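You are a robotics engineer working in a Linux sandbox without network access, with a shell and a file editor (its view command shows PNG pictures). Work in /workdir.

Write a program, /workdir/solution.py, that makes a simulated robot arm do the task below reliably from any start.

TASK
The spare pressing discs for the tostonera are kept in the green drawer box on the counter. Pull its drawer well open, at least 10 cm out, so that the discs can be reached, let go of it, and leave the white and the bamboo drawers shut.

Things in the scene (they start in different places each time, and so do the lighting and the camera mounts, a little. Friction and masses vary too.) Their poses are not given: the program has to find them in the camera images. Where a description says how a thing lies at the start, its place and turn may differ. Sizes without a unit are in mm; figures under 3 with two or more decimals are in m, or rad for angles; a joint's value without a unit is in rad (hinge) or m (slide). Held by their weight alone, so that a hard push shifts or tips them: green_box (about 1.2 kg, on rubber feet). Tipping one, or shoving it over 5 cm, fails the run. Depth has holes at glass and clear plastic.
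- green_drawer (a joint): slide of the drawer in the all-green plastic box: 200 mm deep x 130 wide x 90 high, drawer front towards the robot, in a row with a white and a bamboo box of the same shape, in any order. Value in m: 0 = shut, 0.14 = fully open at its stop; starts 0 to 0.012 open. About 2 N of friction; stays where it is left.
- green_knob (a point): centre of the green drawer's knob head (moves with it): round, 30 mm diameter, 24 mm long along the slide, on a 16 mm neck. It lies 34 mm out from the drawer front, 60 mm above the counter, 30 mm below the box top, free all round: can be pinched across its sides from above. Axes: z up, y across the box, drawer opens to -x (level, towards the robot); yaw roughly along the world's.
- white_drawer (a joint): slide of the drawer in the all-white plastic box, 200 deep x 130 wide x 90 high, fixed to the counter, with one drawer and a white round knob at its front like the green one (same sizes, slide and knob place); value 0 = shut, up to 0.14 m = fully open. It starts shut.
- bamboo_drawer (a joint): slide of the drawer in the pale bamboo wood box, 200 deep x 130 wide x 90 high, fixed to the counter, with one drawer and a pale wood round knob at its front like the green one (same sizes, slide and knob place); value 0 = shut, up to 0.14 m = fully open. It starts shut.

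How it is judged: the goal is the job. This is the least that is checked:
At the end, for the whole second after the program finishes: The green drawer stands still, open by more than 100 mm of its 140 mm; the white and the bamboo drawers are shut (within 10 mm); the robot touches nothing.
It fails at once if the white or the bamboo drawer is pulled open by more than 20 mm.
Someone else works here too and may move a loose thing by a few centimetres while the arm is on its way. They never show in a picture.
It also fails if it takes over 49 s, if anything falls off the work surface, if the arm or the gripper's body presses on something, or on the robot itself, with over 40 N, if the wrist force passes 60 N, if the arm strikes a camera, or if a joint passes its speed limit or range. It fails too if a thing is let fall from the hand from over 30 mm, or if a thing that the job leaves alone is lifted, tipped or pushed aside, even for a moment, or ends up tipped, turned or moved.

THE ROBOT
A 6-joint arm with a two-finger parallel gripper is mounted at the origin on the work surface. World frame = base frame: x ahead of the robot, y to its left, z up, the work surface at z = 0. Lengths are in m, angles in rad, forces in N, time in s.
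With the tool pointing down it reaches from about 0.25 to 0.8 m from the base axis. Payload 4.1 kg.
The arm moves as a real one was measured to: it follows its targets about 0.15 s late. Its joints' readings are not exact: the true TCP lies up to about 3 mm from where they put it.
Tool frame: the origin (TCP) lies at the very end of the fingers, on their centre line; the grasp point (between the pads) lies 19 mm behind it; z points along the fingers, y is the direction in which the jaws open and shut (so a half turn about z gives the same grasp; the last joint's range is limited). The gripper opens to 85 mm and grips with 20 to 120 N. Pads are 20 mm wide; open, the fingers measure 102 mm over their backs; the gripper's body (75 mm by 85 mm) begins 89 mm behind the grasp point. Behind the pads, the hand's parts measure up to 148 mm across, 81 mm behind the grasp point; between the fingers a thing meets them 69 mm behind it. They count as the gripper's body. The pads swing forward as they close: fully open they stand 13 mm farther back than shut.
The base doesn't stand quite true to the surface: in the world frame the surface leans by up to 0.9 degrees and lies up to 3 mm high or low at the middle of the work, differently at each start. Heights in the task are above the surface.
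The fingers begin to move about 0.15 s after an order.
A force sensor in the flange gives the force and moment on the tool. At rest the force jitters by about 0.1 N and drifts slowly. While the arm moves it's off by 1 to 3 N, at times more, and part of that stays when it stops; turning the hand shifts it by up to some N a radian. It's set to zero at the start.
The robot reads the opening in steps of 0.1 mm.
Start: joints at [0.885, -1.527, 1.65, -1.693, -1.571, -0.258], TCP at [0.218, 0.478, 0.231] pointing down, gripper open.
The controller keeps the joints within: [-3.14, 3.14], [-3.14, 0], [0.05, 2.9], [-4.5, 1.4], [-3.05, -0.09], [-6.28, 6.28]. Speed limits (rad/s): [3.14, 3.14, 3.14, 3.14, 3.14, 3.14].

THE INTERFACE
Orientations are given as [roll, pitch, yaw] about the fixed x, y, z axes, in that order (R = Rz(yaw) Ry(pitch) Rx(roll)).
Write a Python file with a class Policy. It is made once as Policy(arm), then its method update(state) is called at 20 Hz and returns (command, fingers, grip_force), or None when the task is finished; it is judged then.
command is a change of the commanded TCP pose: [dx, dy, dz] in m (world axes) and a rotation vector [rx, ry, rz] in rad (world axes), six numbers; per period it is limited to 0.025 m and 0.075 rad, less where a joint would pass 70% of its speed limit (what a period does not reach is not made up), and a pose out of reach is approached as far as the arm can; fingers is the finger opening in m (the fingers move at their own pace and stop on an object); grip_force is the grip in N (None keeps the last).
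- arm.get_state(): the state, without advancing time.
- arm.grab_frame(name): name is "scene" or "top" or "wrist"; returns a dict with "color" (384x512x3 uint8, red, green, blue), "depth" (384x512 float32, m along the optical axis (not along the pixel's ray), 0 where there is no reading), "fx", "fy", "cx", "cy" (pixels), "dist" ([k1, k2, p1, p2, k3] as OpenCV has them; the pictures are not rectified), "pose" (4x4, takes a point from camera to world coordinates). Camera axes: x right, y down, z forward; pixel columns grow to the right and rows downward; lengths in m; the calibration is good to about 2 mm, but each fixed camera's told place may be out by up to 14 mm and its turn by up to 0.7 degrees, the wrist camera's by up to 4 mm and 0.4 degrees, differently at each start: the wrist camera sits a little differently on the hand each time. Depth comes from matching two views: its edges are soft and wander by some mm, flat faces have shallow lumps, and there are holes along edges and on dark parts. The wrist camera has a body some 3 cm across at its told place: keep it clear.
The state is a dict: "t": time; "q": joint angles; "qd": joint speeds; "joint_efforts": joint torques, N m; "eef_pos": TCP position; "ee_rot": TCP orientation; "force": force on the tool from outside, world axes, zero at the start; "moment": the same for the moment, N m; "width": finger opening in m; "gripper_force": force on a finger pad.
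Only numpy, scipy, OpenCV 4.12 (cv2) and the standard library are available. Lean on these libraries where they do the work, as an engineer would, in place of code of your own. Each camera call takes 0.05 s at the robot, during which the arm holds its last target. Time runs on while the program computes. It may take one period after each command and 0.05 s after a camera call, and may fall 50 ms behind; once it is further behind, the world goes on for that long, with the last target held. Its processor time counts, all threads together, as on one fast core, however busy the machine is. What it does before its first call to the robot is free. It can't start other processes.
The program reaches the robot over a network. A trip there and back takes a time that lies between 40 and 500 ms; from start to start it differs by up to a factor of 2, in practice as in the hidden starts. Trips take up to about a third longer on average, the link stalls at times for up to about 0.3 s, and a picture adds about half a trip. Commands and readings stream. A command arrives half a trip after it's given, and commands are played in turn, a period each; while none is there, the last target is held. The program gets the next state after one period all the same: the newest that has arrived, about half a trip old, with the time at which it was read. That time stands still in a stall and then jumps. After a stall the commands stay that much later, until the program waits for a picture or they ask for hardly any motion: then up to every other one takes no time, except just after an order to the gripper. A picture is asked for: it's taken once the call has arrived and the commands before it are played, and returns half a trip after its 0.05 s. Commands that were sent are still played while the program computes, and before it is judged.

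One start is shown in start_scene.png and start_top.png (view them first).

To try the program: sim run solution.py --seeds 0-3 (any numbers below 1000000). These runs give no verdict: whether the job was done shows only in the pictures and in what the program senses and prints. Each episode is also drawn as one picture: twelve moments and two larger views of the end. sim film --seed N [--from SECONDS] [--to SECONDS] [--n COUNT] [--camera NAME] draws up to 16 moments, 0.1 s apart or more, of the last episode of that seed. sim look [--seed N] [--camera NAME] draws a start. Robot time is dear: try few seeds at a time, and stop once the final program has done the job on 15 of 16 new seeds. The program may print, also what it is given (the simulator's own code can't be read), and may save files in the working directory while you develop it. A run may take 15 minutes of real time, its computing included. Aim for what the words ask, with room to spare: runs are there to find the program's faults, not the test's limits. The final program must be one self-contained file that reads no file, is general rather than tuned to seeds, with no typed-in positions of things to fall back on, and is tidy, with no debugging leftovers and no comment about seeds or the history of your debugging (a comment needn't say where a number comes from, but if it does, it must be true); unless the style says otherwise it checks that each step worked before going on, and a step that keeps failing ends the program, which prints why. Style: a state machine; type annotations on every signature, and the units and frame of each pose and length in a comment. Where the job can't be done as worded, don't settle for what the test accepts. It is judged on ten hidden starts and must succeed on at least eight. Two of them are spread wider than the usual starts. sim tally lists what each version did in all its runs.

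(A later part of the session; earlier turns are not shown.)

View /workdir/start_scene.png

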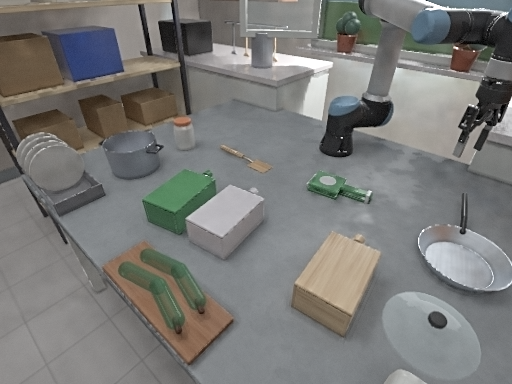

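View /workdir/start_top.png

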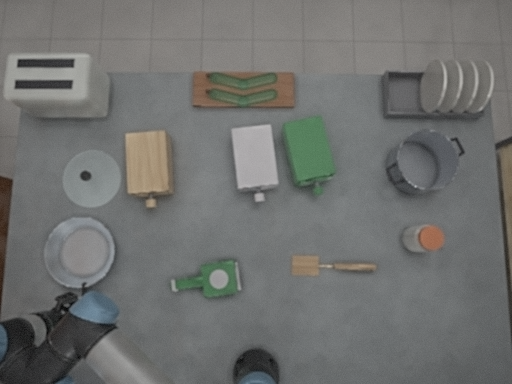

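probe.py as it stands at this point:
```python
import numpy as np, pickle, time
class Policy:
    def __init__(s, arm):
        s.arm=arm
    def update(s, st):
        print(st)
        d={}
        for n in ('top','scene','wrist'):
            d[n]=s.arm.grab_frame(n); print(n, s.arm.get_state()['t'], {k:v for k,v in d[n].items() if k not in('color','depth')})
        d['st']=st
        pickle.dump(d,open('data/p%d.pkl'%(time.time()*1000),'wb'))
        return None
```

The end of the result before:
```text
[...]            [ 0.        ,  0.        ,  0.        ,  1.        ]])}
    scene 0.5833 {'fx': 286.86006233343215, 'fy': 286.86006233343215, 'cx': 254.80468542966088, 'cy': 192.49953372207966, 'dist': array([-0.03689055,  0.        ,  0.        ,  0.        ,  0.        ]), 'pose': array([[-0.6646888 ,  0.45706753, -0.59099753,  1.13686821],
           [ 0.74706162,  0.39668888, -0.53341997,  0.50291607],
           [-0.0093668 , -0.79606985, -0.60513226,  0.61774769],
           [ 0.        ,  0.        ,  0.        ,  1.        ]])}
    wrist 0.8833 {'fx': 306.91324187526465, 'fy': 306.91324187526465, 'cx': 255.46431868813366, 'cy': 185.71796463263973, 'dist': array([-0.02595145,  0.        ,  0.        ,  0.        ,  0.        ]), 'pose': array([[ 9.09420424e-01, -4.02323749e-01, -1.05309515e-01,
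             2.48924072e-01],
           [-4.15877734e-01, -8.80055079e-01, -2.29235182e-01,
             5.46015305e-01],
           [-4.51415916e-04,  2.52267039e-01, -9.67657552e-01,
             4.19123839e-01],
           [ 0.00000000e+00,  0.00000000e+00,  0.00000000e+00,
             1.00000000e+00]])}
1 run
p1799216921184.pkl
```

```bash
cd /workdir; cat > v.py <<'E'
import pickle,glob,numpy as np,cv2
from scipy.spatial.transform import Rotation as R
def cloud(f):
    h,w=f['depth'].shape
    u,v=np.meshgrid(np.arange(w),np.arange(h))
    K=np.array([[f['fx'],0,f['cx']],[0,f['fy'],f['cy']],[0,0,1]])
    r=cv2.undistortPoints(np.dstack([u,v]).reshape(-1,1,2).astype(np.float32),K,f['dist']).reshape(h,w,2)
    p=np.dstack([r,np.ones((h,w))])*f['depth'][...,None]
    return p@f['pose'][:3,:3].T+f['pose'][:3,3]
def hv(f,lo=-.02,hi=.13):
    z=cloud(f)[...,2]
    c=cv2.applyColorMap(np.clip((z-lo)/(hi-lo)*255,0,255).astype(np.uint8),cv2.COLORMAP_TURBO); c[f['depth']==0]=0
    return np.hstack([f['color'][...,::-1],c])
if __name__=='__main__':
    d=pickle.load(open(glob.glob('data/p*')[0],'rb'))
    cv2.imwrite('m.png',cv2.resize(np.vstack([hv(d[n]) for n in('top','scene','wrist')]),None,fx=1.4,fy=1.4,interpolation=0))
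    T=np.eye(4);T[:3,:3]=R.from_euler('xyz',d['st']['ee_rot']).as_matrix();T[:3,3]=d['st']['eef_pos']
    print(np.round(np.linalg.inv(T)@d['wrist']['pose'],4))
    hsv=cv2.cvtColor(d['top']['color'],cv2.COLOR_RGB2HSV);print(hsv[200,275],hsv[240,277],cloud(d['top'])[200,275],cloud(d['top'])[240,277])
E
python3 v.py
```

View /workdir/m.png

```text
[[-1.100e-03 -9.677e-01 -2.522e-01  7.510e-02]
 [ 1.000e+00 -1.000e-03 -7.000e-04 -0.000e+00]
 [ 4.000e-04 -2.522e-01  9.677e-01 -1.880e-01]
 [ 0.000e+00  0.000e+00  0.000e+00  1.000e+00]]
[ 65  89 120] [65 62 99] [ 0.57783219 -0.05933223  0.09727971] [ 0.45263335 -0.06755915  0.07734212]
```

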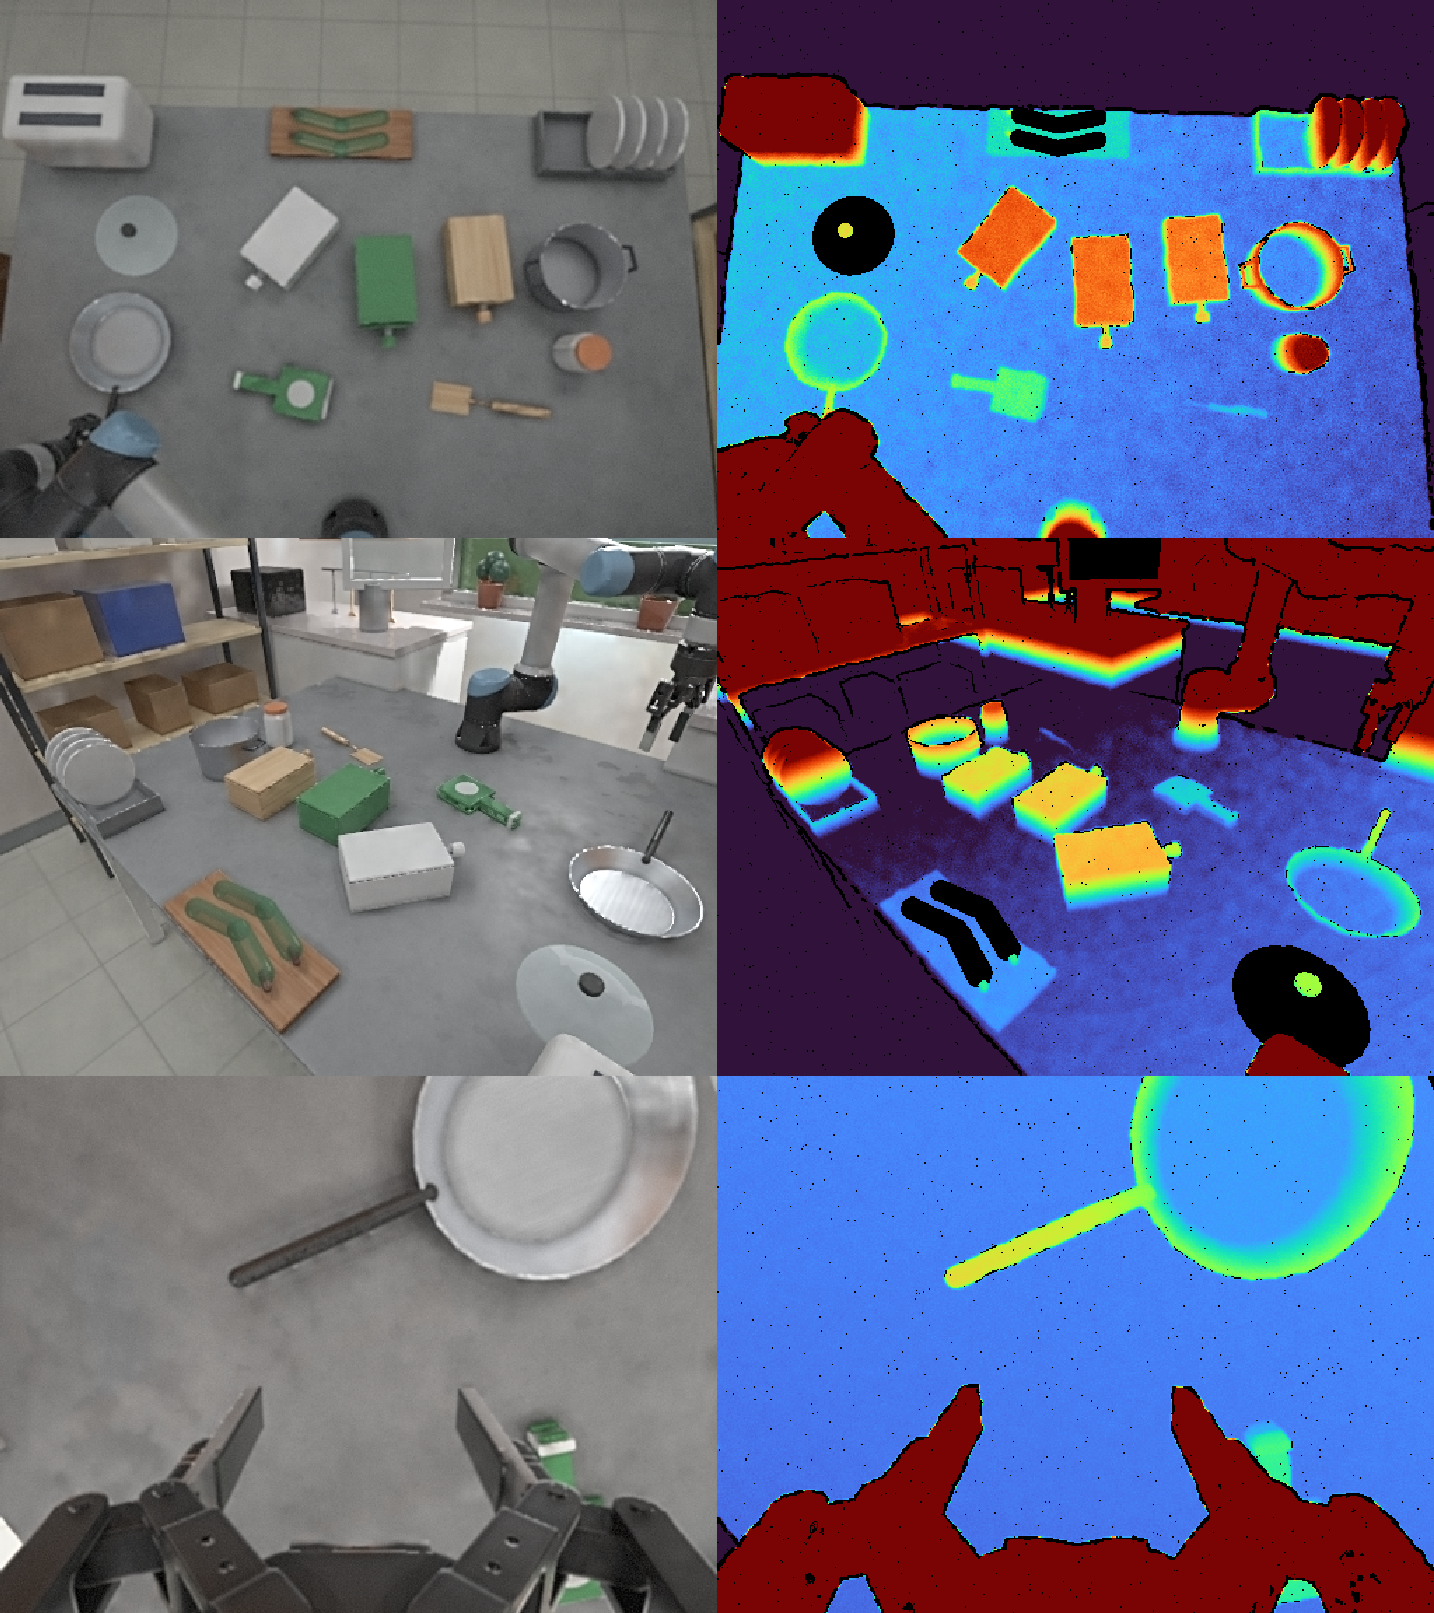

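```bash
cd /workdir; cat > probe.py <<'E'
import numpy as np, pickle, time, cv2
from scipy.spatial.transform import Rotation as R
def cloud(f):
    h,w=f['depth'].shape
    u,v=np.meshgrid(np.arange(w),np.arange(h))
    K=np.array([[f['fx'],0,f['cx']],[0,f['fy'],f['cy']],[0,0,1]])
    r=cv2.undistortPoints(np.dstack([u,v]).reshape(-1,1,2).astype(np.float32),K,f['dist']).reshape(h,w,2)
    p=np.dstack([r,np.ones((h,w))])*f['depth'][...,None]
    return p@f['pose'][:3,:3].T+f['pose'][:3,3]
class Policy:
    def __init__(s, arm):
        s.arm=arm; s.g=s.run(); s.d=[]
    def update(s, st):
        s.st=st
        return next(s.g,None)
    def grab(s,n):
        f=s.arm.grab_frame(n); f['st']=s.arm.get_state(); f['name']=n; s.d.append(f); return f
    def move(s,p,yaw,T,w=0.085):
        dp=p-s.st['eef_pos']; dr=(R.from_euler('xyz',[np.pi,0,yaw])*R.from_euler('xyz',s.st['ee_rot']).inv()).as_rotvec()
        u=np.linspace(0,1,int(T*20)+1); u=u**3*(10-15*u+6*u*u)
        for k in np.diff(u): yield np.r_[dp,dr]*k,w,20
        for k in range(20):
            yield np.zeros(6),w,20
            if k%3==0: print(round(s.st['t'],2),np.round((s.st['eef_pos']-p)*1e3,2),np.abs(s.st['qd']).max().round(4),s.st['force'].round(1),s.st['width'])
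    def run(s):
        f=s.grab('top'); P=cloud(f); hsv=cv2.cvtColor(f['color'],cv2.COLOR_RGB2HSV)
        m=(cv2.inRange(hsv,(45,45,30),(90,255,255))>0)&(abs(P[...,2]-.09)<.025)&(f['depth']>0)
        m=cv2.morphologyEx(cv2.morphologyEx(m.astype(np.uint8),cv2.MORPH_CLOSE,np.ones((3,3))),cv2.MORPH_OPEN,np.ones((13,13)))>0
        q=P[m&(f['depth']>0)][:,:2]; c=q.mean(0); a=np.linalg.eigh(np.cov(q.T))[1][:,1]; a*=np.sign(a[0]); yaw=np.arctan2(a[1],a[0]); print(c,yaw)
        yield from s.move(np.r_[c-a*.08,.24],yaw,2.5); s.grab('wrist')
        yield from s.move(np.r_[c-a*.14,.17],yaw,1); s.grab('wrist')
        yield from s.move(np.r_[c-a*.14,.115],yaw,1); s.grab('wrist')
        pickle.dump(s.d,open('data/q%d.pkl'%(time.time()*1000),'wb'))
E
sim run probe.py --seeds 3-4; python3 -c "
from v import *
rows=[]
for p in sorted(glob.glob('data/q*')):
    d=pickle.load(open(p,'rb')); rows.append(np.vstack([hv(f) for f in d[1:]]))
cv2.imwrite('m.png',np.hstack(rows))"
```

View /workdir/m.png

```text
seed 3: ran (10.53 s)
  peaks (forces smoothed over 0.04 s; joint_speed as a share of its limit): {'wrist_N': 0.73, 'joint_speed': 0.18}
  printed:
    [0.69128292 0.21391229] -0.3119533419790096
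    2.84 [-11.95   7.25  -0.34] 0.1949 [ 0.6 -1.8  0.1] 0.08501900000000001
    2.99 [-3.58  2.13 -0.15] 0.0879 [ 0.1 -1.9 -0.4] 0.08501900000000001
    3.14 [-0.62  0.34 -0.08] 0.0214 [-0.3 -1.9 -0.6] 0.08501900000000001
    3.3 [-0.08  0.03 -0.03] 0.0033 [-0.1 -2.  -0.5] 0.08501900000000001
    3.43 [-0.02  0.   -0.03] 0.0012 [-0.3 -1.9 -0.4] 0.08501900000000001
    3.58 [ 0.01 -0.01  0.  ] 0.0013 [-0.4 -2.1 -0.4] 0.08501900000000001
    3.73 [-0.   -0.   -0.01] 0.0019 [-0.2 -2.1 -0.4] 0.08501900000000001
    5.26 [15.8  -4.96 19.19] 0.4377 [ 0.8 -2.7 -0.3] 0.08501900000000001
    5.42 [ 4.84 -1.51  5.92] 0.2232 [ 0.  -1.8 -0.4] 0.08501900000000001
    5.58 [ 0.77 -0.2   1.02] 0.0501 [ 0.4 -1.9 -0.2] 0.08501900000000001
    5.71 [ 0.1  -0.02  0.16] 0.0074 [ 0.5 -1.8  0.1] 0.08501900000000001
    5.83 [0.02 0.01 0.05] 0.0033 [ 0.7 -1.7 -0.1] 0.08501900000000001
    5.98 [-0.    0.    0.01] 0.0015 [ 0.6 -1.8  0.2] 0.08501900000000001
    6.17 [ 0.01 -0.    0.01] 0.0008 [ 0.7 -2.   0. ] 0.08501900000000001
    7.72 [ 0.08  0.02 17.24] 0.1936 [-0.2 -2.4 -0. ] 0.08501900000000001
    7.83 [-0.01 -0.    9.12] 0.1557 [-0.1 -2.4  0. ] 0.08501900000000001
    8.02 [-0.07 -0.01  1.32] 0.0422 [-0.2 -2.   0.1] 0.08501900000000001
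    8.18 [-0.02  0.    0.15] 0.0052 [ 0.  -2.1 -0.2] 0.08501900000000001
    8.32 [0.   0.01 0.02] 0.0015 [-0.2 -2.1 -0.3] 0.08501900000000001
    8.47 [ 0.01 -0.    0.01] 0.0012 [-0.  -2.2 -0.1] 0.08501900000000001
    8.61 [0.   0.   0.01] 0.0009 [ 0.1 -2.2 -0.3] 0.08501900000000001
seed 4: ran (11.12 s)
  peaks (forces smoothed over 0.04 s; joint_speed as a share of its limit): {'wrist_N': 1.24, 'joint_speed': 0.33}
  printed:
    [ 0.7136346  -0.10820541] -0.4536805130327099
    2.93 [-25.91  34.18  -0.48] 0.4121 [0.7 5.4 0.6] 0.08501900000000001
    3.06 [-13.76  18.06  -0.36] 0.2744 [ 1.6  4.3 -0.6] 0.08501900000000001
    3.23 [-5.56  7.17 -0.16] 0.1027 [ 1.9  5.  -0. ] 0.08501900000000001
    3.33 [-3.75  4.82 -0.18] 0.0345 [1.5 5.  0.5] 0.08501900000000001
    3.53 [-3.1   4.01 -0.09] 0.0025 [1.2 5.2 0.2] 0.08501900000000001
    3.7 [-3.04  3.98 -0.06] 0.0022 [1.5 5.2 0.2] 0.08501900000000001
    3.85 [-3.05  3.96 -0.07] 0.0007 [1.5 5.2 0.1] 0.08501900000000001
    5.62 [22.67 -9.92 30.89] 0.5415 [1.5 4.9 0.2] 0.08501900000000001
    5.77 [10.97 -4.78 14.91] 0.4088 [1.2 4.5 0.2] 0.08501900000000001
    5.91 [ 3.37 -1.46  4.63] 0.1998 [ 0.6  4.8 -0.2] 0.08501900000000001
    6.08 [ 0.39 -0.15  0.57] 0.0321 [1.6 4.7 0. ] 0.08501900000000001
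    6.23 [ 0.04 -0.03  0.07] 0.0028 [1.6 4.5 0.1] 0.08501900000000001
    6.38 [ 0.   -0.02 -0.01] 0.0012 [1.4 4.5 0.2] 0.08501900000000001
    6.53 [-0.01 -0.   -0.02] 0.0015 [1.5 4.2 0.3] 0.08501900000000001
    8.16 [ 7.000e-02 -1.000e-02  2.264e+01] 0.2365 [1.7 4.1 0.3] 0.08501900000000001
    8.32 [-0.02 -0.01  9.28] 0.1661 [ 1.4  5.5 -0.2] 0.08501900000000001
    8.48 [-0.05  0.01  1.85] 0.0577 [0.6 4.8 0.2] 0.08501900000000001
    8.64 [-0.02  0.02  0.22] 0.0096 [1.5 4.3 0.2] 0.08501900000000001
    8.79 [ 0.01 -0.    0.04] 0.0018 [1.2 4.3 0.3] 0.08501900000000001
    8.93 [0.01 0.01 0.02] 0.001 [1.2 4.4 0.4] 0.08501900000000001
    9.06 [ 0.    0.   -0.01] 0.0012 [1.2 4.6 0.4] 0.08501900000000001
seed 3 drawn, picture: /workdir/pics/film_3_3.png
seed 4 drawn, picture: /workdir/pics/film_3_4.png
2 run
```

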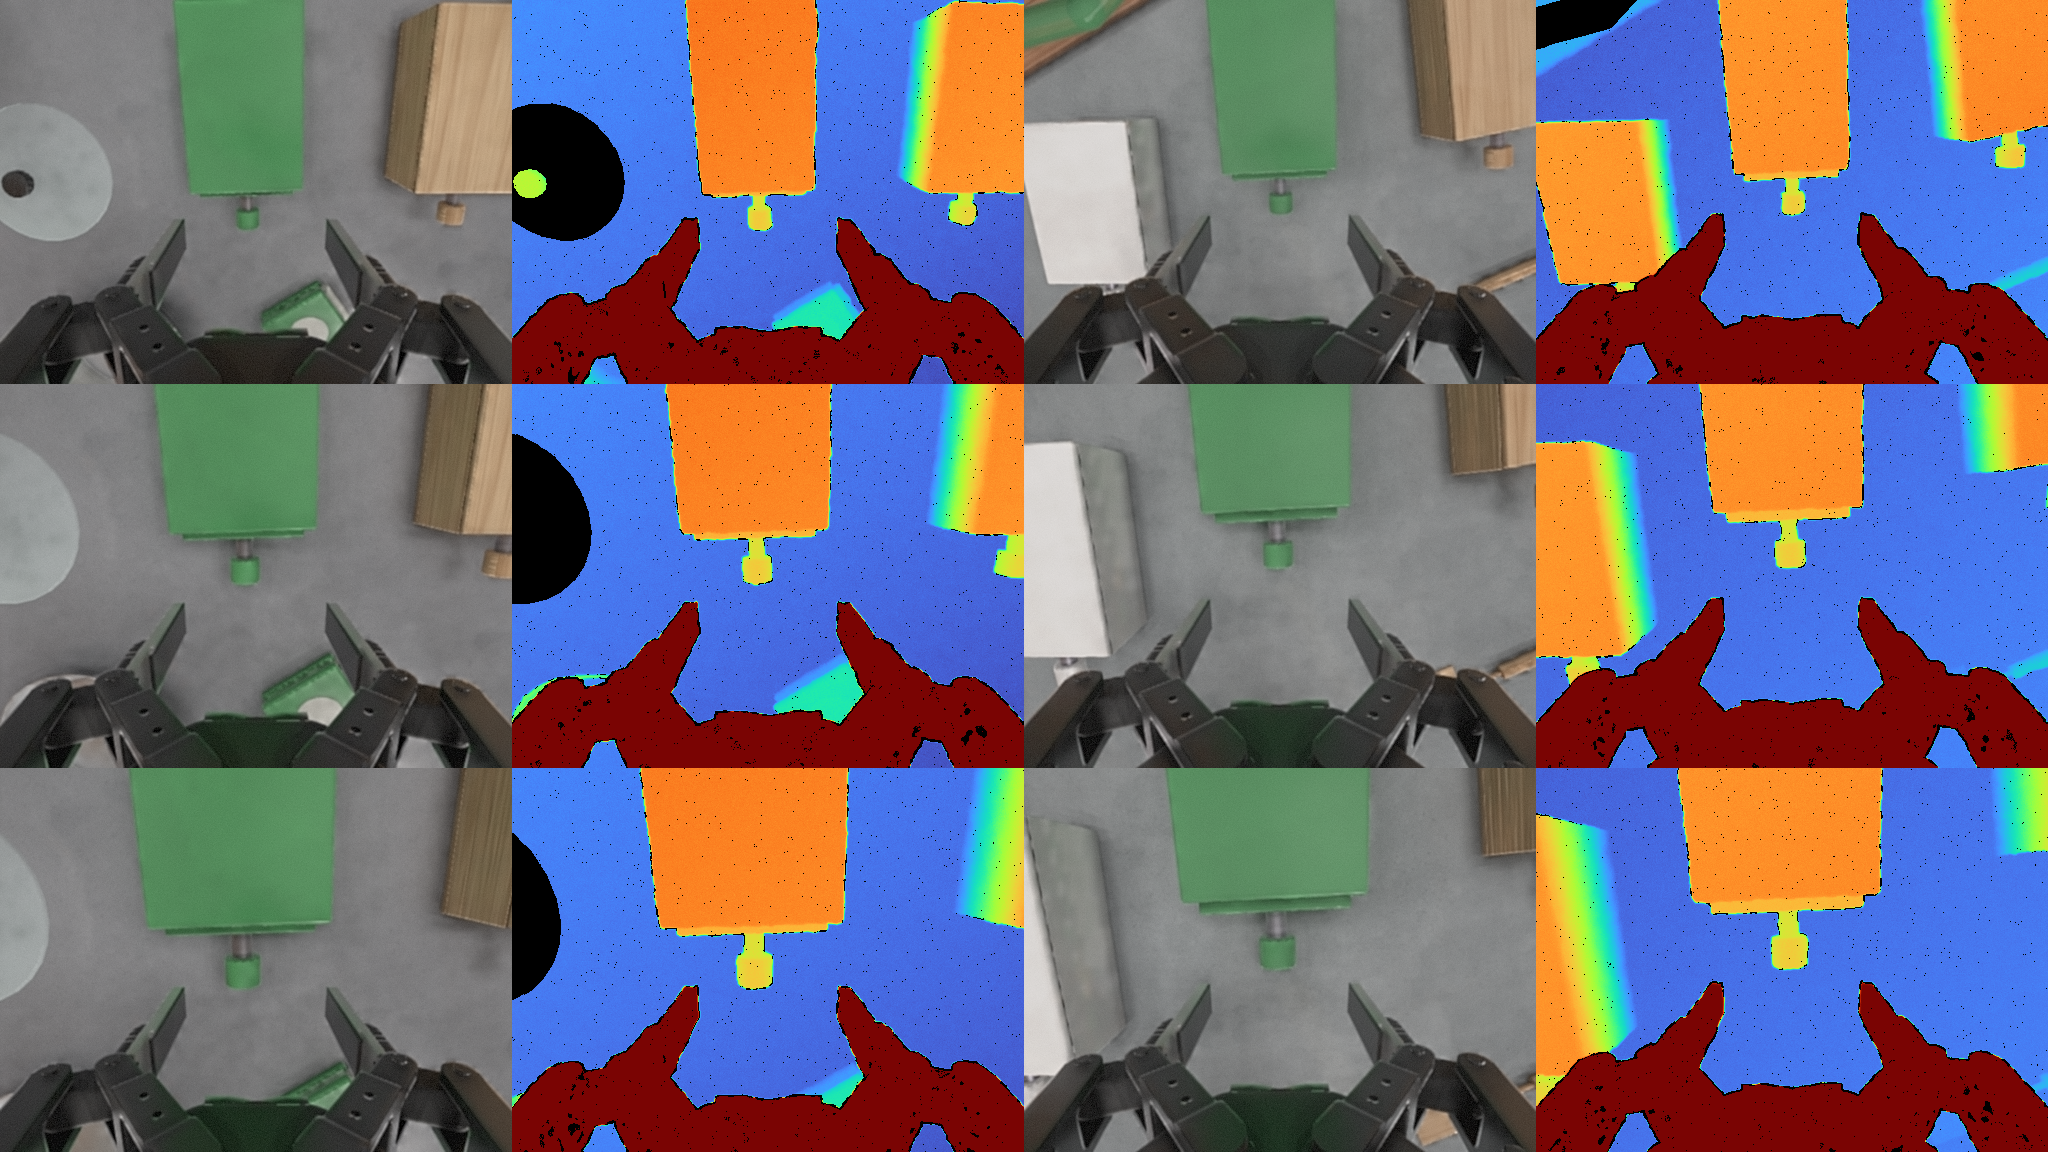

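```bash
cd /workdir; cat > a.py <<'E'
from v import *
fs=[]
d=pickle.load(open(glob.glob('data/p*')[0],'rb')); d['wrist']['st']=d['st']; fs.append(d['wrist'])
for p in sorted(glob.glob('data/q*')): fs+=pickle.load(open(p,'rb'))[1:]
ims=[]
for f in fs:
    st=f['st'];Rt=R.from_euler('xyz',st['ee_rot']).as_matrix()
    P=(cloud(f)-st['eef_pos'])@Rt; ok=f['depth']>0
    print('cam',((f['pose'][:3,3]-st['eef_pos'])@Rt).round(4),round(f['cx'],1),round(f['cy'],1),round(f['fx'],1))
    m=ok&(P[...,2]<-0.018)&(P[...,2]>-.045)&(abs(P[...,0])<.007)&(abs(P[...,1])<.055)
    y=P[m][:,1]; print(len(y),np.median(y[y>0]),np.median(y[y<0]),(np.median(y[y>0])+np.median(y[y<0]))/2)
    m=ok&(P[...,2]<0.01)&(P[...,2]>-.07)&(abs(P[...,1])<.08)
    im=np.zeros((400,1000,3),np.uint8); q=P[m]
    im[np.clip((q[:,2]*4000+320).astype(int),0,399),np.clip((q[:,1]*4000+330).astype(int),0,999)]=255
    im[np.clip((q[:,2]*4000+320).astype(int),0,399),np.clip((q[:,0]*4000+830).astype(int),0,999)]=255
    im[:,330]=im[:,830]=im[320]=(0,0,255); ims.append(im)
cv2.imwrite('m.png',np.vstack([ims[0],ims[1],ims[4]]))
f=fs[3];P=cloud(f)
for r in range(150,225,2): print(r,P[r,243].round(4),f['color'][r,243],P[r,200].round(4))
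E
python3 a.py
```

View /workdir/m.png

```text
cam [ 0.0751 -0.     -0.188 ] 255.5 185.7 306.9
952 0.043148048238178124 -0.04258482404022744 0.00028161209897534234
cam [ 0.0751 -0.     -0.188 ] 255.5 185.7 306.9
618 0.042555916976011035 -0.043075016495193394 -0.00025954975959117943
cam [ 0.0751 -0.     -0.188 ] 255.5 185.7 306.9
621 0.042622479329658805 -0.04299819709120819 -0.00018785888077469184
cam [ 0.0751 -0.     -0.188 ] 255.5 185.7 306.9
612 0.04254291984885516 -0.043081356323466345 -0.00026921823730559347
cam [ 0.0751 -0.     -0.188 ] 255.5 185.7 306.9
631 0.042250968285051115 -0.042960227719776915 -0.0003546297173629004
cam [ 0.0751 -0.     -0.188 ] 255.5 185.7 306.9
626 0.042319050479245834 -0.04291294314472373 -0.00029694633273894683
cam [ 0.0751 -0.     -0.188 ] 255.5 185.7 306.9
636 0.0422714448280873 -0.042965041120923884 -0.000346798146418293
150 [0.6041 0.2512 0.0924] [ 76 134  85] [0.6133 0.2795 0.092 ]
152 [0.6028 0.2517 0.0919] [ 74 130  82] [0.612  0.2797 0.093 ]
154 [0.6015 0.2521 0.0925] [ 78 130  85] [0.6106 0.2806 0.0915]
156 [0.6001 0.2526 0.0916] [ 85 132  91] [0.6093 0.281  0.0918]
158 [0.5981 0.2534 0.0873] [ 66 109  72] [0.6076 0.2824 0.0878]
160 [0.596  0.2543 0.0826] [53 95 59] [0.6057 0.284  0.0831]
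162 [0.5947 0.2548 0.0829] [ 59 100  64] [0.6043 0.2845 0.0829]
164 [0.5928 0.2555 0.0798] [ 90 122  93] [0.603 0.285 0.083]
166 [0.59   0.2568 0.0716] [ 92 106  92] [0.6011 0.2865 0.0788]
168 [0.5881 0.2575 0.0694] [91 91 88] [0.6295 0.2339 0.303 ]
170 [0.5866 0.2581 0.0693] [99 95 95] [5.872e-01 3.064e-01 2.000e-04]
172 [0.585  0.2586 0.0689] [107 103 103] [ 5.853e-01  3.072e-01 -1.000e-04]
174 [0.5836 0.259  0.0694] [115 111 111] [0.5836 0.3075 0.0015]
176 [0.582  0.2596 0.0692] [122 118 118] [0.5815 0.3084 0.0008]
178 [0.5806 0.26   0.0698] [122 118 117] [0.5799 0.3087 0.0025]
180 [0.579  0.2606 0.0691] [123 118 118] [0.5777 0.3098 0.0011]
182 [0.5773 0.2612 0.0687] [129 125 125] [5.756e-01 3.107e-01 4.000e-04]
184 [0.5758 0.2617 0.0688] [130 126 126] [0.5738 0.3113 0.0012]
186 [0.5743 0.2622 0.0688] [113 111 109] [0.5719 0.3118 0.0018]
188 [0.5728 0.2627 0.0692] [100 102  98] [0.5699 0.3127 0.0015]
190 [0.5716 0.263  0.0706] [76 90 75] [0.5679 0.3134 0.0013]
192 [0.5712 0.263  0.0748] [58 89 60] [5.657e-01 3.144e-01 5.000e-04]
194 [0.5697 0.2635 0.0751] [ 73 119  78] [0.564  0.3148 0.0018]
196 [0.5685 0.2638 0.0762] [ 91 144  98] [0.5618 0.3158 0.001 ]
198 [0.567  0.2643 0.0765] [ 92 146  99] [0.5596 0.3168 0.    ]
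200 [0.566  0.2646 0.0781] [ 87 140  93] [0.5578 0.3173 0.0009]
202 [0.5637 0.2655 0.0756] [ 86 139  92] [5.557e-01 3.182e-01 5.000e-04]
204 [0.5623 0.2659 0.0762] [ 84 136  90] [5.535e-01 3.191e-01 1.000e-04]
206 [0.5608 0.2664 0.0761] [ 86 138  92] [0.5517 0.3196 0.0008]
208 [0.5589 0.2671 0.075 ] [ 86 138  92] [ 5.494e-01  3.207e-01 -1.000e-04]
210 [0.5576 0.2675 0.0759] [ 83 135  89] [5.475e-01 3.213e-01 4.000e-04]
212 [0.5562 0.2679 0.0764] [ 85 137  91] [5.454e-01 3.220e-01 5.000e-04]
214 [0.5547 0.2684 0.0765] [ 88 141  95] [ 0.5429  0.3232 -0.0009]
216 [0.5532 0.2689 0.0767] [ 87 139  94] [5.412e-01 3.236e-01 4.000e-04]
218 [0.5516 0.2695 0.0767] [ 89 136  95] [ 0.5387  0.3248 -0.001 ]
220 [0.5452 0.2722 0.0632] [103 136 107] [ 5.368e-01  3.254e-01 -3.000e-04]
222 [0.5225 0.2823 0.0044] [114 127 116] [0.5351 0.3259 0.0008]
224 [5.189e-01 2.836e-01 2.000e-04] [111 113 112] [5.329e-01 3.268e-01 4.000e-04]
```

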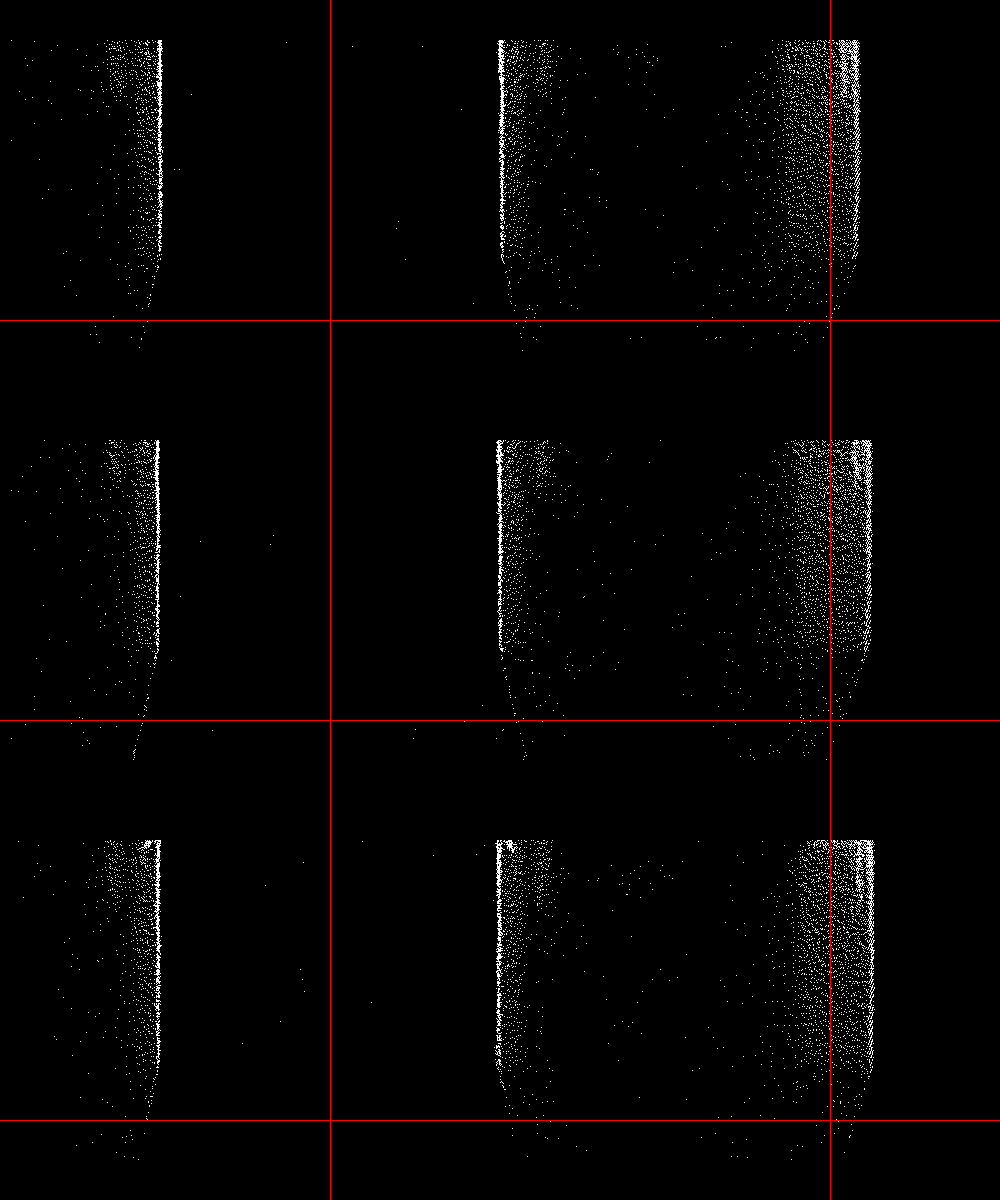

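```bash
cd /workdir; cat > solution.py <<'E'
"""Pull the green drawer well open by its knob, let go, and move out of the way.

FIND -> SURVEY -> HOVER -> DESCEND -> GRASP -> PULL -> WITHDRAW -> SURVEY -> PARK

SURVEY measures the box and the drawer's opening with the wrist camera, so it
both plans a pull and checks it. A later step that fails withdraws the hand and
goes back to SURVEY.

Lengths are in m, angles in rad, forces in N and times in s. Points and
directions are in the world frame unless a comment names another. A "height" is
measured from the counter as the camera sees it, not from z = 0.
"""

from collections import Counter
from collections.abc import Callable, Generator
from dataclasses import dataclass, replace
from enum import Enum, auto
from typing import Any

import cv2
import numpy as np
from scipy.spatial.transform import Rotation

# The box (m).
BOX_DEPTH = 0.200
BOX_WIDTH = 0.130
BOX_HEIGHT = 0.090
KNOB_HEIGHT = 0.060  # of the head's centre
KNOB_STANDOFF = 0.034  # from the drawer front to the head's centre
KNOB_DIAMETER = 0.030
KNOB_LENGTH = 0.024
NECK_DIAMETER = 0.016

# The drawer's opening (m along its slide).
OPENING_GOAL = 0.125  # short of the stop, where a pull would drag the box
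OPENING_ENOUGH = 0.110

# Where the TCP goes (m).
SURVEY_HEIGHT = 0.250
SURVEY_INSET = 0.070  # from the knob towards the back of the box
HOVER_HEIGHT = 0.105
GRASP_HEIGHT = 0.045
MAX_SURVEY_RADIUS = 0.750  # from the base axis

# The gripper.
JAWS_OPEN = 0.070  # m between the pads
GRIP_FORCE = 30.0  # N
GRIP_TOLERANCE = 0.005  # m between the jaws' opening and the knob's diameter

# Motion; the speeds are peak values.
PERIOD = 0.05  # s
TRAVEL_SPEED = 0.40  # m/s
NEAR_SPEED = 0.20  # m/s
CONTACT_SPEED = 0.08  # m/s
TURN_SPEED = 1.0  # rad/s
MIN_MOVE_TIME = 0.4  # s
ARRIVAL_TOLERANCE = 0.001  # m
REST_SPEED = 0.015  # rad/s, of any joint
RESPONSE_TIMEOUT = 2.5  # s for the arm or the fingers to carry out an order

# Checks.
KNOB_MOVED = 0.008  # m between two sightings
TOUCH_FORCE = 8.0  # N, on the way down
SNAG_FORCE = 9.0  # N, along the slide while pulling
MAX_VISITS = 5  # to any one stage
TIME_LIMIT = 49.0  # s
ATTEMPT_TIME = 16.0  # s needed to grasp, pull and withdraw
PARK_TIME = 7.0  # s needed to park

MIN_GREENNESS = 0.15  # share by which green exceeds both red and blue
UP = np.array([0.0, 0.0, 1.0])

# TCP step (m and rotation vector in rad, world axes), jaw opening (m), grip (N).
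Command = tuple[np.ndarray, float, float]


class StepFailed(Exception):
    """A stage did not get the result it needs; the message says why."""


# ---------------------------------------------------------------- geometry


@dataclass(frozen=True)
class Pose:
    """A TCP pose in the world frame."""

    position: np.ndarray  # m
    rotation: Rotation  # tool to world

    @staticmethod
    def of(state: dict[str, Any]) -> "Pose":
        return Pose(np.array(state["eef_pos"]), Rotation.from_euler("xyz", state["ee_rot"]))


@dataclass(frozen=True)
class Plane:
    """The nearly level plane z = slope . (x, y) + offset in the world frame."""

    slope: np.ndarray  # m/m
    offset: float  # m

    @staticmethod
    def of_counter(points: np.ndarray) -> "Plane":
        """Fit the counter to a camera's points (m, world), shedding what stands on it."""
        points = points[np.abs(points[:, 2]) < 0.05]
        if len(points) < 200:
            raise StepFailed("the counter is not in view")
        design = np.column_stack([points[:, :2], np.ones(len(points))])
        fit = np.array([0.0, 0.0, np.median(points[:, 2])])
        for band in (0.020, 0.012, 0.008, 0.005, 0.004):  # m about the last fit
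            near = np.abs(design @ fit - points[:, 2]) < band
            fit = np.linalg.lstsq(design[near], points[near, 2], rcond=None)[0]
        return Plane(fit[:2], float(fit[2]))

    def height(self, points: np.ndarray) -> np.ndarray:
        """Heights (m) of world points above the plane."""
        return points[..., 2] - points[..., :2] @ self.slope - self.offset

    def above(self, xy: np.ndarray, height: float) -> np.ndarray:
        """The world point (m) at a height (m) over xy (m, world)."""
        return np.append(xy, xy @ self.slope + self.offset + height)


@dataclass(frozen=True)
class Drawer:
    """The green drawer as last seen."""

    knob: np.ndarray  # m, world xy of the head's centre
    inward: np.ndarray  # world xy unit vector along which the drawer shuts
    opening: float  # m along the slide
    counter: Plane

    def tool_pose(self, height: float, inset: float = 0.0) -> Pose:
        """Tool down, jaws across the slide, `height` m up and `inset` m inward of the knob."""
        yaw = np.arctan2(self.inward[1], self.inward[0])  # rad, world
        position = self.counter.above(self.knob + inset * self.inward, height)
        return Pose(position, Rotation.from_euler("xyz", [np.pi, 0.0, yaw]))


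def left_of(direction: np.ndarray) -> np.ndarray:
    """A world xy direction turned a quarter turn anticlockwise."""
    return np.array([-direction[1], direction[0]])


# -------------------------------------------------------------- perception


class View:
    """One camera frame, with its pixels placed in the world frame."""

    def __init__(self, frame: dict[str, Any]) -> None:
        depth, pose = frame["depth"], np.asarray(frame["pose"])
        matrix = np.array([[frame["fx"], 0, frame["cx"]], [0, frame["fy"], frame["cy"]], [0, 0, 1]])
        pixels = np.indices(depth.shape, np.float32)[::-1].reshape(2, -1).T[:, None]
        ideal = cv2.undistortPoints(np.ascontiguousarray(pixels), matrix, np.asarray(frame["dist"]))
        camera_rays = np.dstack([ideal.reshape(*depth.shape, 2), np.ones(depth.shape)])
        # Pinholes take the depth around them; larger holes stay holes.
        depth = np.where(depth > 0, depth, cv2.medianBlur(depth, 5))

        self.focal = frame["fx"]  # pixels
        self.eye = pose[:3, 3]  # m, world
        self.rays = camera_rays @ pose[:3, :3].T  # world axes, per m of depth
        self.valid = depth > 0
        self.points = self.eye + self.rays * depth[..., None]  # m, world

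        red, green, blue = cv2.split(cv2.blur(frame["color"].astype(np.float32), (3, 3)))
        self.green = (green - np.maximum(red, blue) > MIN_GREENNESS * green) & (green > 25)

    def counter(self) -> Plane:
        return Plane.of_counter(self.points[::4, ::4][self.valid[::4, ::4]])

    def project(self, mask: np.ndarray, counter: Plane, height: float) -> np.ndarray:
        """World xy (m) at which the masked pixels' rays meet a height (m)."""
        rays = self.rays[mask]
        climb = rays[:, 2] - rays[:, :2] @ counter.slope
        reach = (height - counter.height(self.eye)) / climb
        return self.eye[:2] + rays[:, :2] * reach[:, None]

    def blobs(self, mask: np.ndarray, height: float, thickness: float) -> list[np.ndarray]:
        """The mask's connected parts that are over `thickness` m thick at `height` m."""
        radius = max(1, int(0.5 * thickness * self.focal / (self.eye[2] - height)))  # pixels
        disc = cv2.getStructuringElement(cv2.MORPH_ELLIPSE, (2 * radius + 1,) * 2)
        solid = cv2.morphologyEx(mask.astype(np.uint8), cv2.MORPH_CLOSE, np.ones((3, 3), np.uint8))
        count, labels = cv2.connectedComponents(cv2.morphologyEx(solid, cv2.MORPH_OPEN, disc))
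        return [labels == label for label in range(1, count)]


def find_box_top(view: View, counter: Plane, band: float) -> np.ndarray:
    """Pixel mask of the green box's top face, taken `band` m above and below its level."""
    height = counter.height(view.points)
    near = view.green & view.valid & (np.abs(height - BOX_HEIGHT) < 0.015)
    if near.any():
        level = np.median(height[near])  # m
        blobs = view.blobs(near & (np.abs(height - level) < band), BOX_HEIGHT, 0.025)
        if blobs:
            return max(blobs, key=np.count_nonzero) & view.valid
    raise StepFailed("no green box top is in view")


def bounding_rectangle(xy: np.ndarray) -> tuple[np.ndarray, np.ndarray]:
    """Centre and two side vectors (m, world xy) of the smallest rectangle round points."""
    corners = cv2.boxPoints(cv2.minAreaRect(xy.astype(np.float32))).astype(float)
    return corners.mean(axis=0), np.diff(corners[:3], axis=0)


def locate_drawer(view: View) -> Drawer:
    """A rough pose of the drawer, taken as shut, from a fixed camera's view of the box."""
    counter = view.counter()
    centre, sides = bounding_rectangle(view.points[find_box_top(view, counter, 0.012)][:, :2])
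    short, long = sorted(sides, key=np.linalg.norm)
    size = np.linalg.norm([long, short], axis=1)  # m
    if np.abs(size - (BOX_DEPTH, BOX_WIDTH)).max() > 0.035:
        raise StepFailed(f"the green thing in view is not the box: it measures {size.round(3)} m")
    inward = long / size[0] * np.sign(long @ centre)  # the front faces the robot's base
    return Drawer(centre - (BOX_DEPTH / 2 + KNOB_STANDOFF) * inward, inward, 0.0, counter)


def find_knob(view: View, counter: Plane, expected: np.ndarray) -> np.ndarray:
    """World xy (m) of the green knob head nearest to `expected` (m, world xy)."""
    height = counter.height(view.points)
    raised = (height > KNOB_HEIGHT - KNOB_DIAMETER / 2) & (height < BOX_HEIGHT + 0.01)
    centres = []
    for blob in view.blobs(view.green & (raised | ~view.valid), KNOB_HEIGHT, NECK_DIAMETER):
        outline = view.project(blob, counter, KNOB_HEIGHT)
        size = np.linalg.norm(bounding_rectangle(outline)[1], axis=1)  # m
        if size.min() > 0.7 * KNOB_LENGTH and size.max() < 1.5 * KNOB_DIAMETER:
            centres.append(outline.mean(axis=0))
    if not centres:
        raise StepFailed("the green knob is not in view")
    return centres[np.argmin(np.linalg.norm(np.array(centres) - expected, axis=1))]


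def fit_slide(view: View, counter: Plane, top: np.ndarray, rough: np.ndarray) -> np.ndarray:
    """The inward direction (world xy), near `rough`, from the long edges of the box's top."""
    centre, sides = bounding_rectangle(view.points[top][:, :2])
    sides /= np.linalg.norm(sides, axis=1, keepdims=True)
    inward = sides[np.argmax(np.abs(sides @ rough))]
    inward = inward * np.sign(inward @ rough)

    # Colour edges are sharper than depth edges, so they give the final direction.
    rim = view.green & (cv2.erode(view.green.astype(np.uint8), np.ones((3, 3), np.uint8)) == 0)
    level = float(np.median(counter.height(view.points[top])))  # m
    axes = np.column_stack([inward, left_of(inward)])
    along, across = ((view.project(rim, counter, level) - centre) @ axes).T  # m, box frame
    half_length = np.max((view.points[top][:, :2] - centre) @ inward)  # m
    design = np.column_stack([along, np.ones_like(along), np.sign(across)])
    fit = np.array([0.0, 0.0, BOX_WIDTH / 2])  # skew, centre line (m), half width (m)
    for band in (0.007, 0.004, 0.002):  # m about the last fit
        edge = (np.abs(design @ fit - across) < band) & (np.abs(along) < half_length - 0.008)
        if np.count_nonzero(edge) < 30:
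            raise StepFailed("the sides of the green box are not in view")
        fit = np.linalg.lstsq(design[edge], across[edge], rcond=None)[0]
    return axes @ (1.0, fit[0]) / np.hypot(1.0, fit[0])


def measure_drawer(view: View, expected: Drawer) -> Drawer:
    """The drawer's pose and opening from a wrist view of the knob and the box's top."""
    counter = view.counter()
    top = find_box_top(view, counter, 0.004)  # the drawer's rim lies lower than this band
    inward = fit_slide(view, counter, top, expected.inward)
    knob = find_knob(view, counter, expected.knob)
    face = view.points[top][:, :2] - knob  # m, world xy from the knob
    opening = np.percentile(face @ inward, 0.3) - KNOB_STANDOFF
    off_centre = np.percentile(face @ left_of(inward), (1, 99)).mean()  # m
    if opening < -0.010 or abs(off_centre) > 0.015:
        raise StepFailed("the knob in view does not lie where the green box has it")
    return Drawer(knob, inward, float(opening), counter)


def sideways_error(view: View, tool: Pose, width: float) -> np.ndarray:
    """How far (m, world) a wrist view shows the jaws, `width` m open, off their centre line."""
    x, y, z = tool.rotation.inv().apply(view.points[view.valid] - tool.position).T  # m, tool frame
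    pads = (np.abs(x) < 0.008) & (np.abs(np.abs(y) - width / 2) < 0.008) & (np.abs(z + 0.03) < 0.012)
    faces = [y[pads & (y > 0)], y[pads & (y < 0)]]
    if min(map(len, faces)) < 30:
        return np.zeros(3)
    return tool.rotation.apply([0.0, np.mean([np.median(face) for face in faces]), 0.0])


# ----------------------------------------------------------- state machine


class Stage(Enum):
    FIND = auto()
    SURVEY = auto()
    HOVER = auto()
    DESCEND = auto()
    GRASP = auto()
    PULL = auto()
    WITHDRAW = auto()
    PARK = auto()
    DONE = auto()


Motion = Generator[Command, None, None]  # yields a command per period
Step = Generator[Command, None, Stage]  # the same, and returns the next stage


class Policy:
    """Runs one stage after another; each is a generator of commands."""

    def __init__(self, arm: Any) -> None:
        self._arm = arm
        self._state: dict[str, Any] = arm.get_state()
        self._home = Pose.of(self._state)
        self._target = self._home  # the pose the commands sent so far add up to
        self._jaws = JAWS_OPEN  # m, as ordered
        self._drawer: Drawer  # set by FIND
        self._visits: Counter[Stage] = Counter()
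        self._commands = self._run()

    def update(self, state: dict[str, Any]) -> Command | None:
        self._state = state
        return next(self._commands, None)

    def _run(self) -> Motion:
        # For each stage: its handler, and the stage that follows if it fails.
        stages: dict[Stage, tuple[Callable[[], Step], Stage]] = {
            Stage.FIND: (self._find, Stage.FIND),
            Stage.SURVEY: (self._survey, Stage.SURVEY),
            Stage.HOVER: (self._hover, Stage.SURVEY),
            Stage.DESCEND: (self._descend, Stage.WITHDRAW),
            Stage.GRASP: (self._grasp, Stage.WITHDRAW),
            Stage.PULL: (self._pull, Stage.WITHDRAW),
            Stage.WITHDRAW: (self._withdraw, Stage.WITHDRAW),
            Stage.PARK: (self._park, Stage.DONE),
        }
        stage, trouble = Stage.FIND, "the drawer stays short of open"
        while stage is not Stage.DONE:
            self._visits[stage] += 1
            if self._visits[stage] > MAX_VISITS:
                print(f"Giving up after {MAX_VISITS} tries at {stage.name}: {trouble}.")
                return
            handler, fallback = stages[stage]
            try:
                stage = yield from handler()
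            except StepFailed as failure:
                trouble = str(failure)
                print(f"{stage.name} failed at {self._state['t']:.1f} s: {trouble}.")
                stage = fallback

    # Stages.

    def _find(self) -> Step:
        """Find the box with the fixed cameras, trying them in turn."""
        yield self._hold()
        camera = "top" if self._visits[Stage.FIND] % 2 else "scene"
        self._drawer = locate_drawer(View(self._arm.grab_frame(camera)))
        return Stage.SURVEY

    def _survey(self) -> Step:
        """Measure the drawer from above and decide whether it needs pulling."""
        pose = self._drawer.tool_pose(SURVEY_HEIGHT, SURVEY_INSET)
        scale = min(1.0, MAX_SURVEY_RADIUS / np.linalg.norm(pose.position[:2]))
        yield from self._move(replace(pose, position=pose.position * (scale, scale, 1)), TRAVEL_SPEED)
        yield from self._settle()
        view = self._wrist_view()
        try:
            self._drawer = measure_drawer(view, self._drawer)
        except StepFailed:
            self._recentre(view)
            raise
        report = f"the green drawer is {1000 * self._drawer.opening:.0f} mm open"
        if self._drawer.opening >= OPENING_ENOUGH:
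            print(f"Done: {report}.")
            return Stage.PARK
        if self._time_left() < ATTEMPT_TIME:
            print(f"Giving up: {report} and there is no time for another pull.")
            return Stage.PARK
        return Stage.HOVER

    def _hover(self) -> Step:
        """Bring the fingers just over the knob and check that it is still there."""
        yield from self._move(self._drawer.tool_pose(HOVER_HEIGHT), NEAR_SPEED)
        yield from self._settle()
        self._confirm_knob()
        return Stage.DESCEND

    def _descend(self) -> Step:
        """Lower the open fingers round the knob and check that it lies between them."""
        rest_force = np.array(self._state["force"])  # N, world

        def guard() -> None:
            if np.linalg.norm(self._state["force"] - rest_force) > TOUCH_FORCE:
                raise StepFailed("the fingers touched something on the way down")

        yield from self._move(self._drawer.tool_pose(GRASP_HEIGHT), CONTACT_SPEED, guard)
        yield from self._settle(guard)
        self._confirm_knob()
        return Stage.GRASP

    def _grasp(self) -> Step:
        """Centre the jaws on the knob and close them."""
        yield from self._move(self._drawer.tool_pose(GRASP_HEIGHT), CONTACT_SPEED)
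        self._jaws = 0.0
        yield from self._wait(lambda: self._state["gripper_force"] > GRIP_FORCE / 2)
        self._check_grip()
        return Stage.PULL

    def _pull(self) -> Step:
        """Draw the knob out along the slide."""
        drawer = self._drawer
        travel = OPENING_GOAL - drawer.opening  # m
        rest_force = np.array(self._state["force"])  # N, world

        def guard() -> None:
            self._check_grip()
            if (self._state["force"] - rest_force)[:2] @ drawer.inward > SNAG_FORCE:
                raise StepFailed("the drawer resists the pull")

        try:
            yield from self._move(drawer.tool_pose(GRASP_HEIGHT, -travel), CONTACT_SPEED, guard)
        finally:
            self._drawer = replace(drawer, knob=self._target.position[:2])
        yield from self._settle()
        return Stage.WITHDRAW

    def _withdraw(self) -> Step:
        """Let go and lift the fingers straight up, clear of the box."""
        self._jaws = JAWS_OPEN
        clear = KNOB_DIAMETER + 0.025  # m between the pads
        yield from self._wait(lambda: self._state["width"] > clear)
        if self._state["width"] <= clear:
            raise StepFailed("the jaws do not open")
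        raised = self._drawer.counter.above(self._target.position[:2], HOVER_HEIGHT + 0.015)
        yield from self._move(replace(self._target, position=raised), NEAR_SPEED)
        return Stage.SURVEY

    def _park(self) -> Step:
        """Go back to the start pose, time allowing, so that the arm is out of the way."""
        if self._time_left() > PARK_TIME:
            yield from self._move(self._home, TRAVEL_SPEED)
            yield from self._settle()
        return Stage.DONE

    # Sensing.

    def _wrist_view(self) -> View:
        """A wrist picture of the arm at rest, its sideways mounting error taken out."""
        view = View(self._arm.grab_frame("wrist"))
        error = sideways_error(view, Pose.of(self._state), self._state["width"])
        view.eye = view.eye - error
        view.points -= error
        return view

    def _recentre(self, view: View) -> None:
        """Shift the drawer's estimate to the part of the box in view, to look again from there."""
        counter, drawer = view.counter(), self._drawer
        face = view.points[find_box_top(view, counter, 0.004)][:, :2] - drawer.knob  # m, world xy
        ahead = np.min(face @ drawer.inward) - KNOB_STANDOFF - drawer.opening  # m
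        aside = np.median(face @ left_of(drawer.inward))  # m
        knob = drawer.knob + ahead * drawer.inward + aside * left_of(drawer.inward)
        self._drawer = replace(drawer, knob=knob)

    def _confirm_knob(self) -> None:
        """Refine the knob's place from close by; fail if the box has been moved."""
        knob = find_knob(self._wrist_view(), self._drawer.counter, self._drawer.knob)
        shift = np.linalg.norm(knob - self._drawer.knob)  # m
        self._drawer = replace(self._drawer, knob=knob)
        if shift > KNOB_MOVED:
            raise StepFailed(f"the knob has moved by {1000 * shift:.0f} mm")

    def _check_grip(self) -> None:
        width = self._state["width"]  # m
        if abs(width - KNOB_DIAMETER) > GRIP_TOLERANCE:
            raise StepFailed(f"the jaws, {1000 * width:.0f} mm open, do not hold the knob")

    def _time_left(self) -> float:
        return TIME_LIMIT - self._state["t"]

    # Motion.

    def _hold(self) -> Command:
        return np.zeros(6), self._jaws, GRIP_FORCE

    def _move(self, goal: Pose, speed: float, guard: Callable[[], None] | None = None) -> Motion:
        """Send a straight minimum-jerk move that peaks at `speed` m/s; `guard` may abort it."""
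        shift = goal.position - self._target.position  # m, world
        turn = (goal.rotation * self._target.rotation.inv()).as_rotvec()  # rad, world
        peak_to_mean = 1.875
        duration = peak_to_mean * max(np.linalg.norm(shift) / speed, np.linalg.norm(turn) / TURN_SPEED)
        phase = np.linspace(0.0, 1.0, int(np.ceil(max(duration, MIN_MOVE_TIME) / PERIOD)) + 1)
        for share in np.diff(phase**3 * (10 - 15 * phase + 6 * phase**2)):
            if guard:
                guard()
            self._target = Pose(
                self._target.position + share * shift,
                Rotation.from_rotvec(share * turn) * self._target.rotation,
            )
            yield share * np.concatenate([shift, turn]), self._jaws, GRIP_FORCE

    def _settle(self, guard: Callable[[], None] | None = None) -> Motion:
        """Wait for the arm to rest at its target; if it falls short, go on from where it is."""

        def arrived() -> bool:
            if guard:
                guard()
            error = np.linalg.norm(self._state["eef_pos"] - self._target.position)  # m
            return error < ARRIVAL_TOLERANCE and np.abs(self._state["qd"]).max() < REST_SPEED

        yield from self._wait(arrived)
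        if not arrived():
            self._target = Pose.of(self._state)

    def _wait(self, condition: Callable[[], bool]) -> Motion:
        """Hold still until the condition is met or the response time is up."""
        yield self._hold()
        deadline = self._state["t"] + RESPONSE_TIMEOUT  # s
        while not condition() and self._state["t"] < deadline:
            yield self._hold()
E
cat > off.py <<'E'
import pickle,glob,time,numpy as np,solution as S
def show(d): return d.knob.round(4),round(np.degrees(np.arctan2(d.inward[1],d.inward[0])),2),round(d.opening,4),np.degrees(d.counter.slope).round(2),d.counter.above(d.knob,0)[2].round(4)
d=pickle.load(open(glob.glob('data/p*')[0],'rb'))
for n in('top','scene'): print(n,show(S.locate_drawer(S.View(d[n]))))
for p in sorted(glob.glob('data/q*')):
    d=pickle.load(open(p,'rb')); e=S.locate_drawer(S.View(d[0])); print('top',show(e))
    for f in d[1:]:
        t=time.process_time(); v=S.View(f); er=S.sideways_error(v,S.Pose.of(f['st']),f['st']['width']); t1=time.process_time(); print(show(S.measure_drawer(v,e)),er.round(4),round(t1-t,3),round(time.process_time()-t1,3))
E
python3 off.py
```

```text
top (array([ 0.449 , -0.0731]), np.float64(5.34), 0.0, array([0.4 , 0.74]), np.float64(0.0052))
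scene (array([ 0.4325, -0.0693]), np.float64(3.81), 0.0, array([0.14, 1.21]), np.float64(-0.0158))
top (array([0.5672, 0.2529]), np.float64(-15.14), 0.0, array([ 0.71, -0.19]), np.float64(0.0008))
(array([0.557 , 0.2687]), np.float64(-16.26), 0.0116, array([0.88, 0.3 ]), np.float64(0.0006)) [ 0.0001  0.0003 -0.    ] 0.03 0.062
(array([0.5584, 0.268 ]), np.float64(-16.31), 0.0095, array([0.88, 0.3 ]), np.float64(0.0006)) [0.0001 0.0002 0.    ] 0.142 0.065
(array([0.5573, 0.269 ]), np.float64(-16.27), 0.0107, array([0.88, 0.29]), np.float64(0.0007)) [0.0001 0.0003 0.    ] 0.109 0.082
top (array([ 0.5979, -0.0535]), np.float64(-24.42), 0.0, array([-0.72, -0.1 ]), np.float64(-0.0044))
(array([ 0.5986, -0.051 ]), np.float64(-23.16), 0.0142, array([-0.6 , -0.22]), np.float64(0.0004)) [ 0.0002  0.0003 -0.    ] 0.111 0.064
(array([ 0.6003, -0.0508]), np.float64(-23.16), 0.0123, array([-0.6 , -0.22]), np.float64(0.0002)) [ 0.0001  0.0003 -0.    ] 0.125 0.065
(array([ 0.5997, -0.0502]), np.float64(-23.29), 0.013, array([-0.62, -0.22]), np.float64(0.0003)) [0.0002 0.0003 0.    ] 0.111 0.095
```

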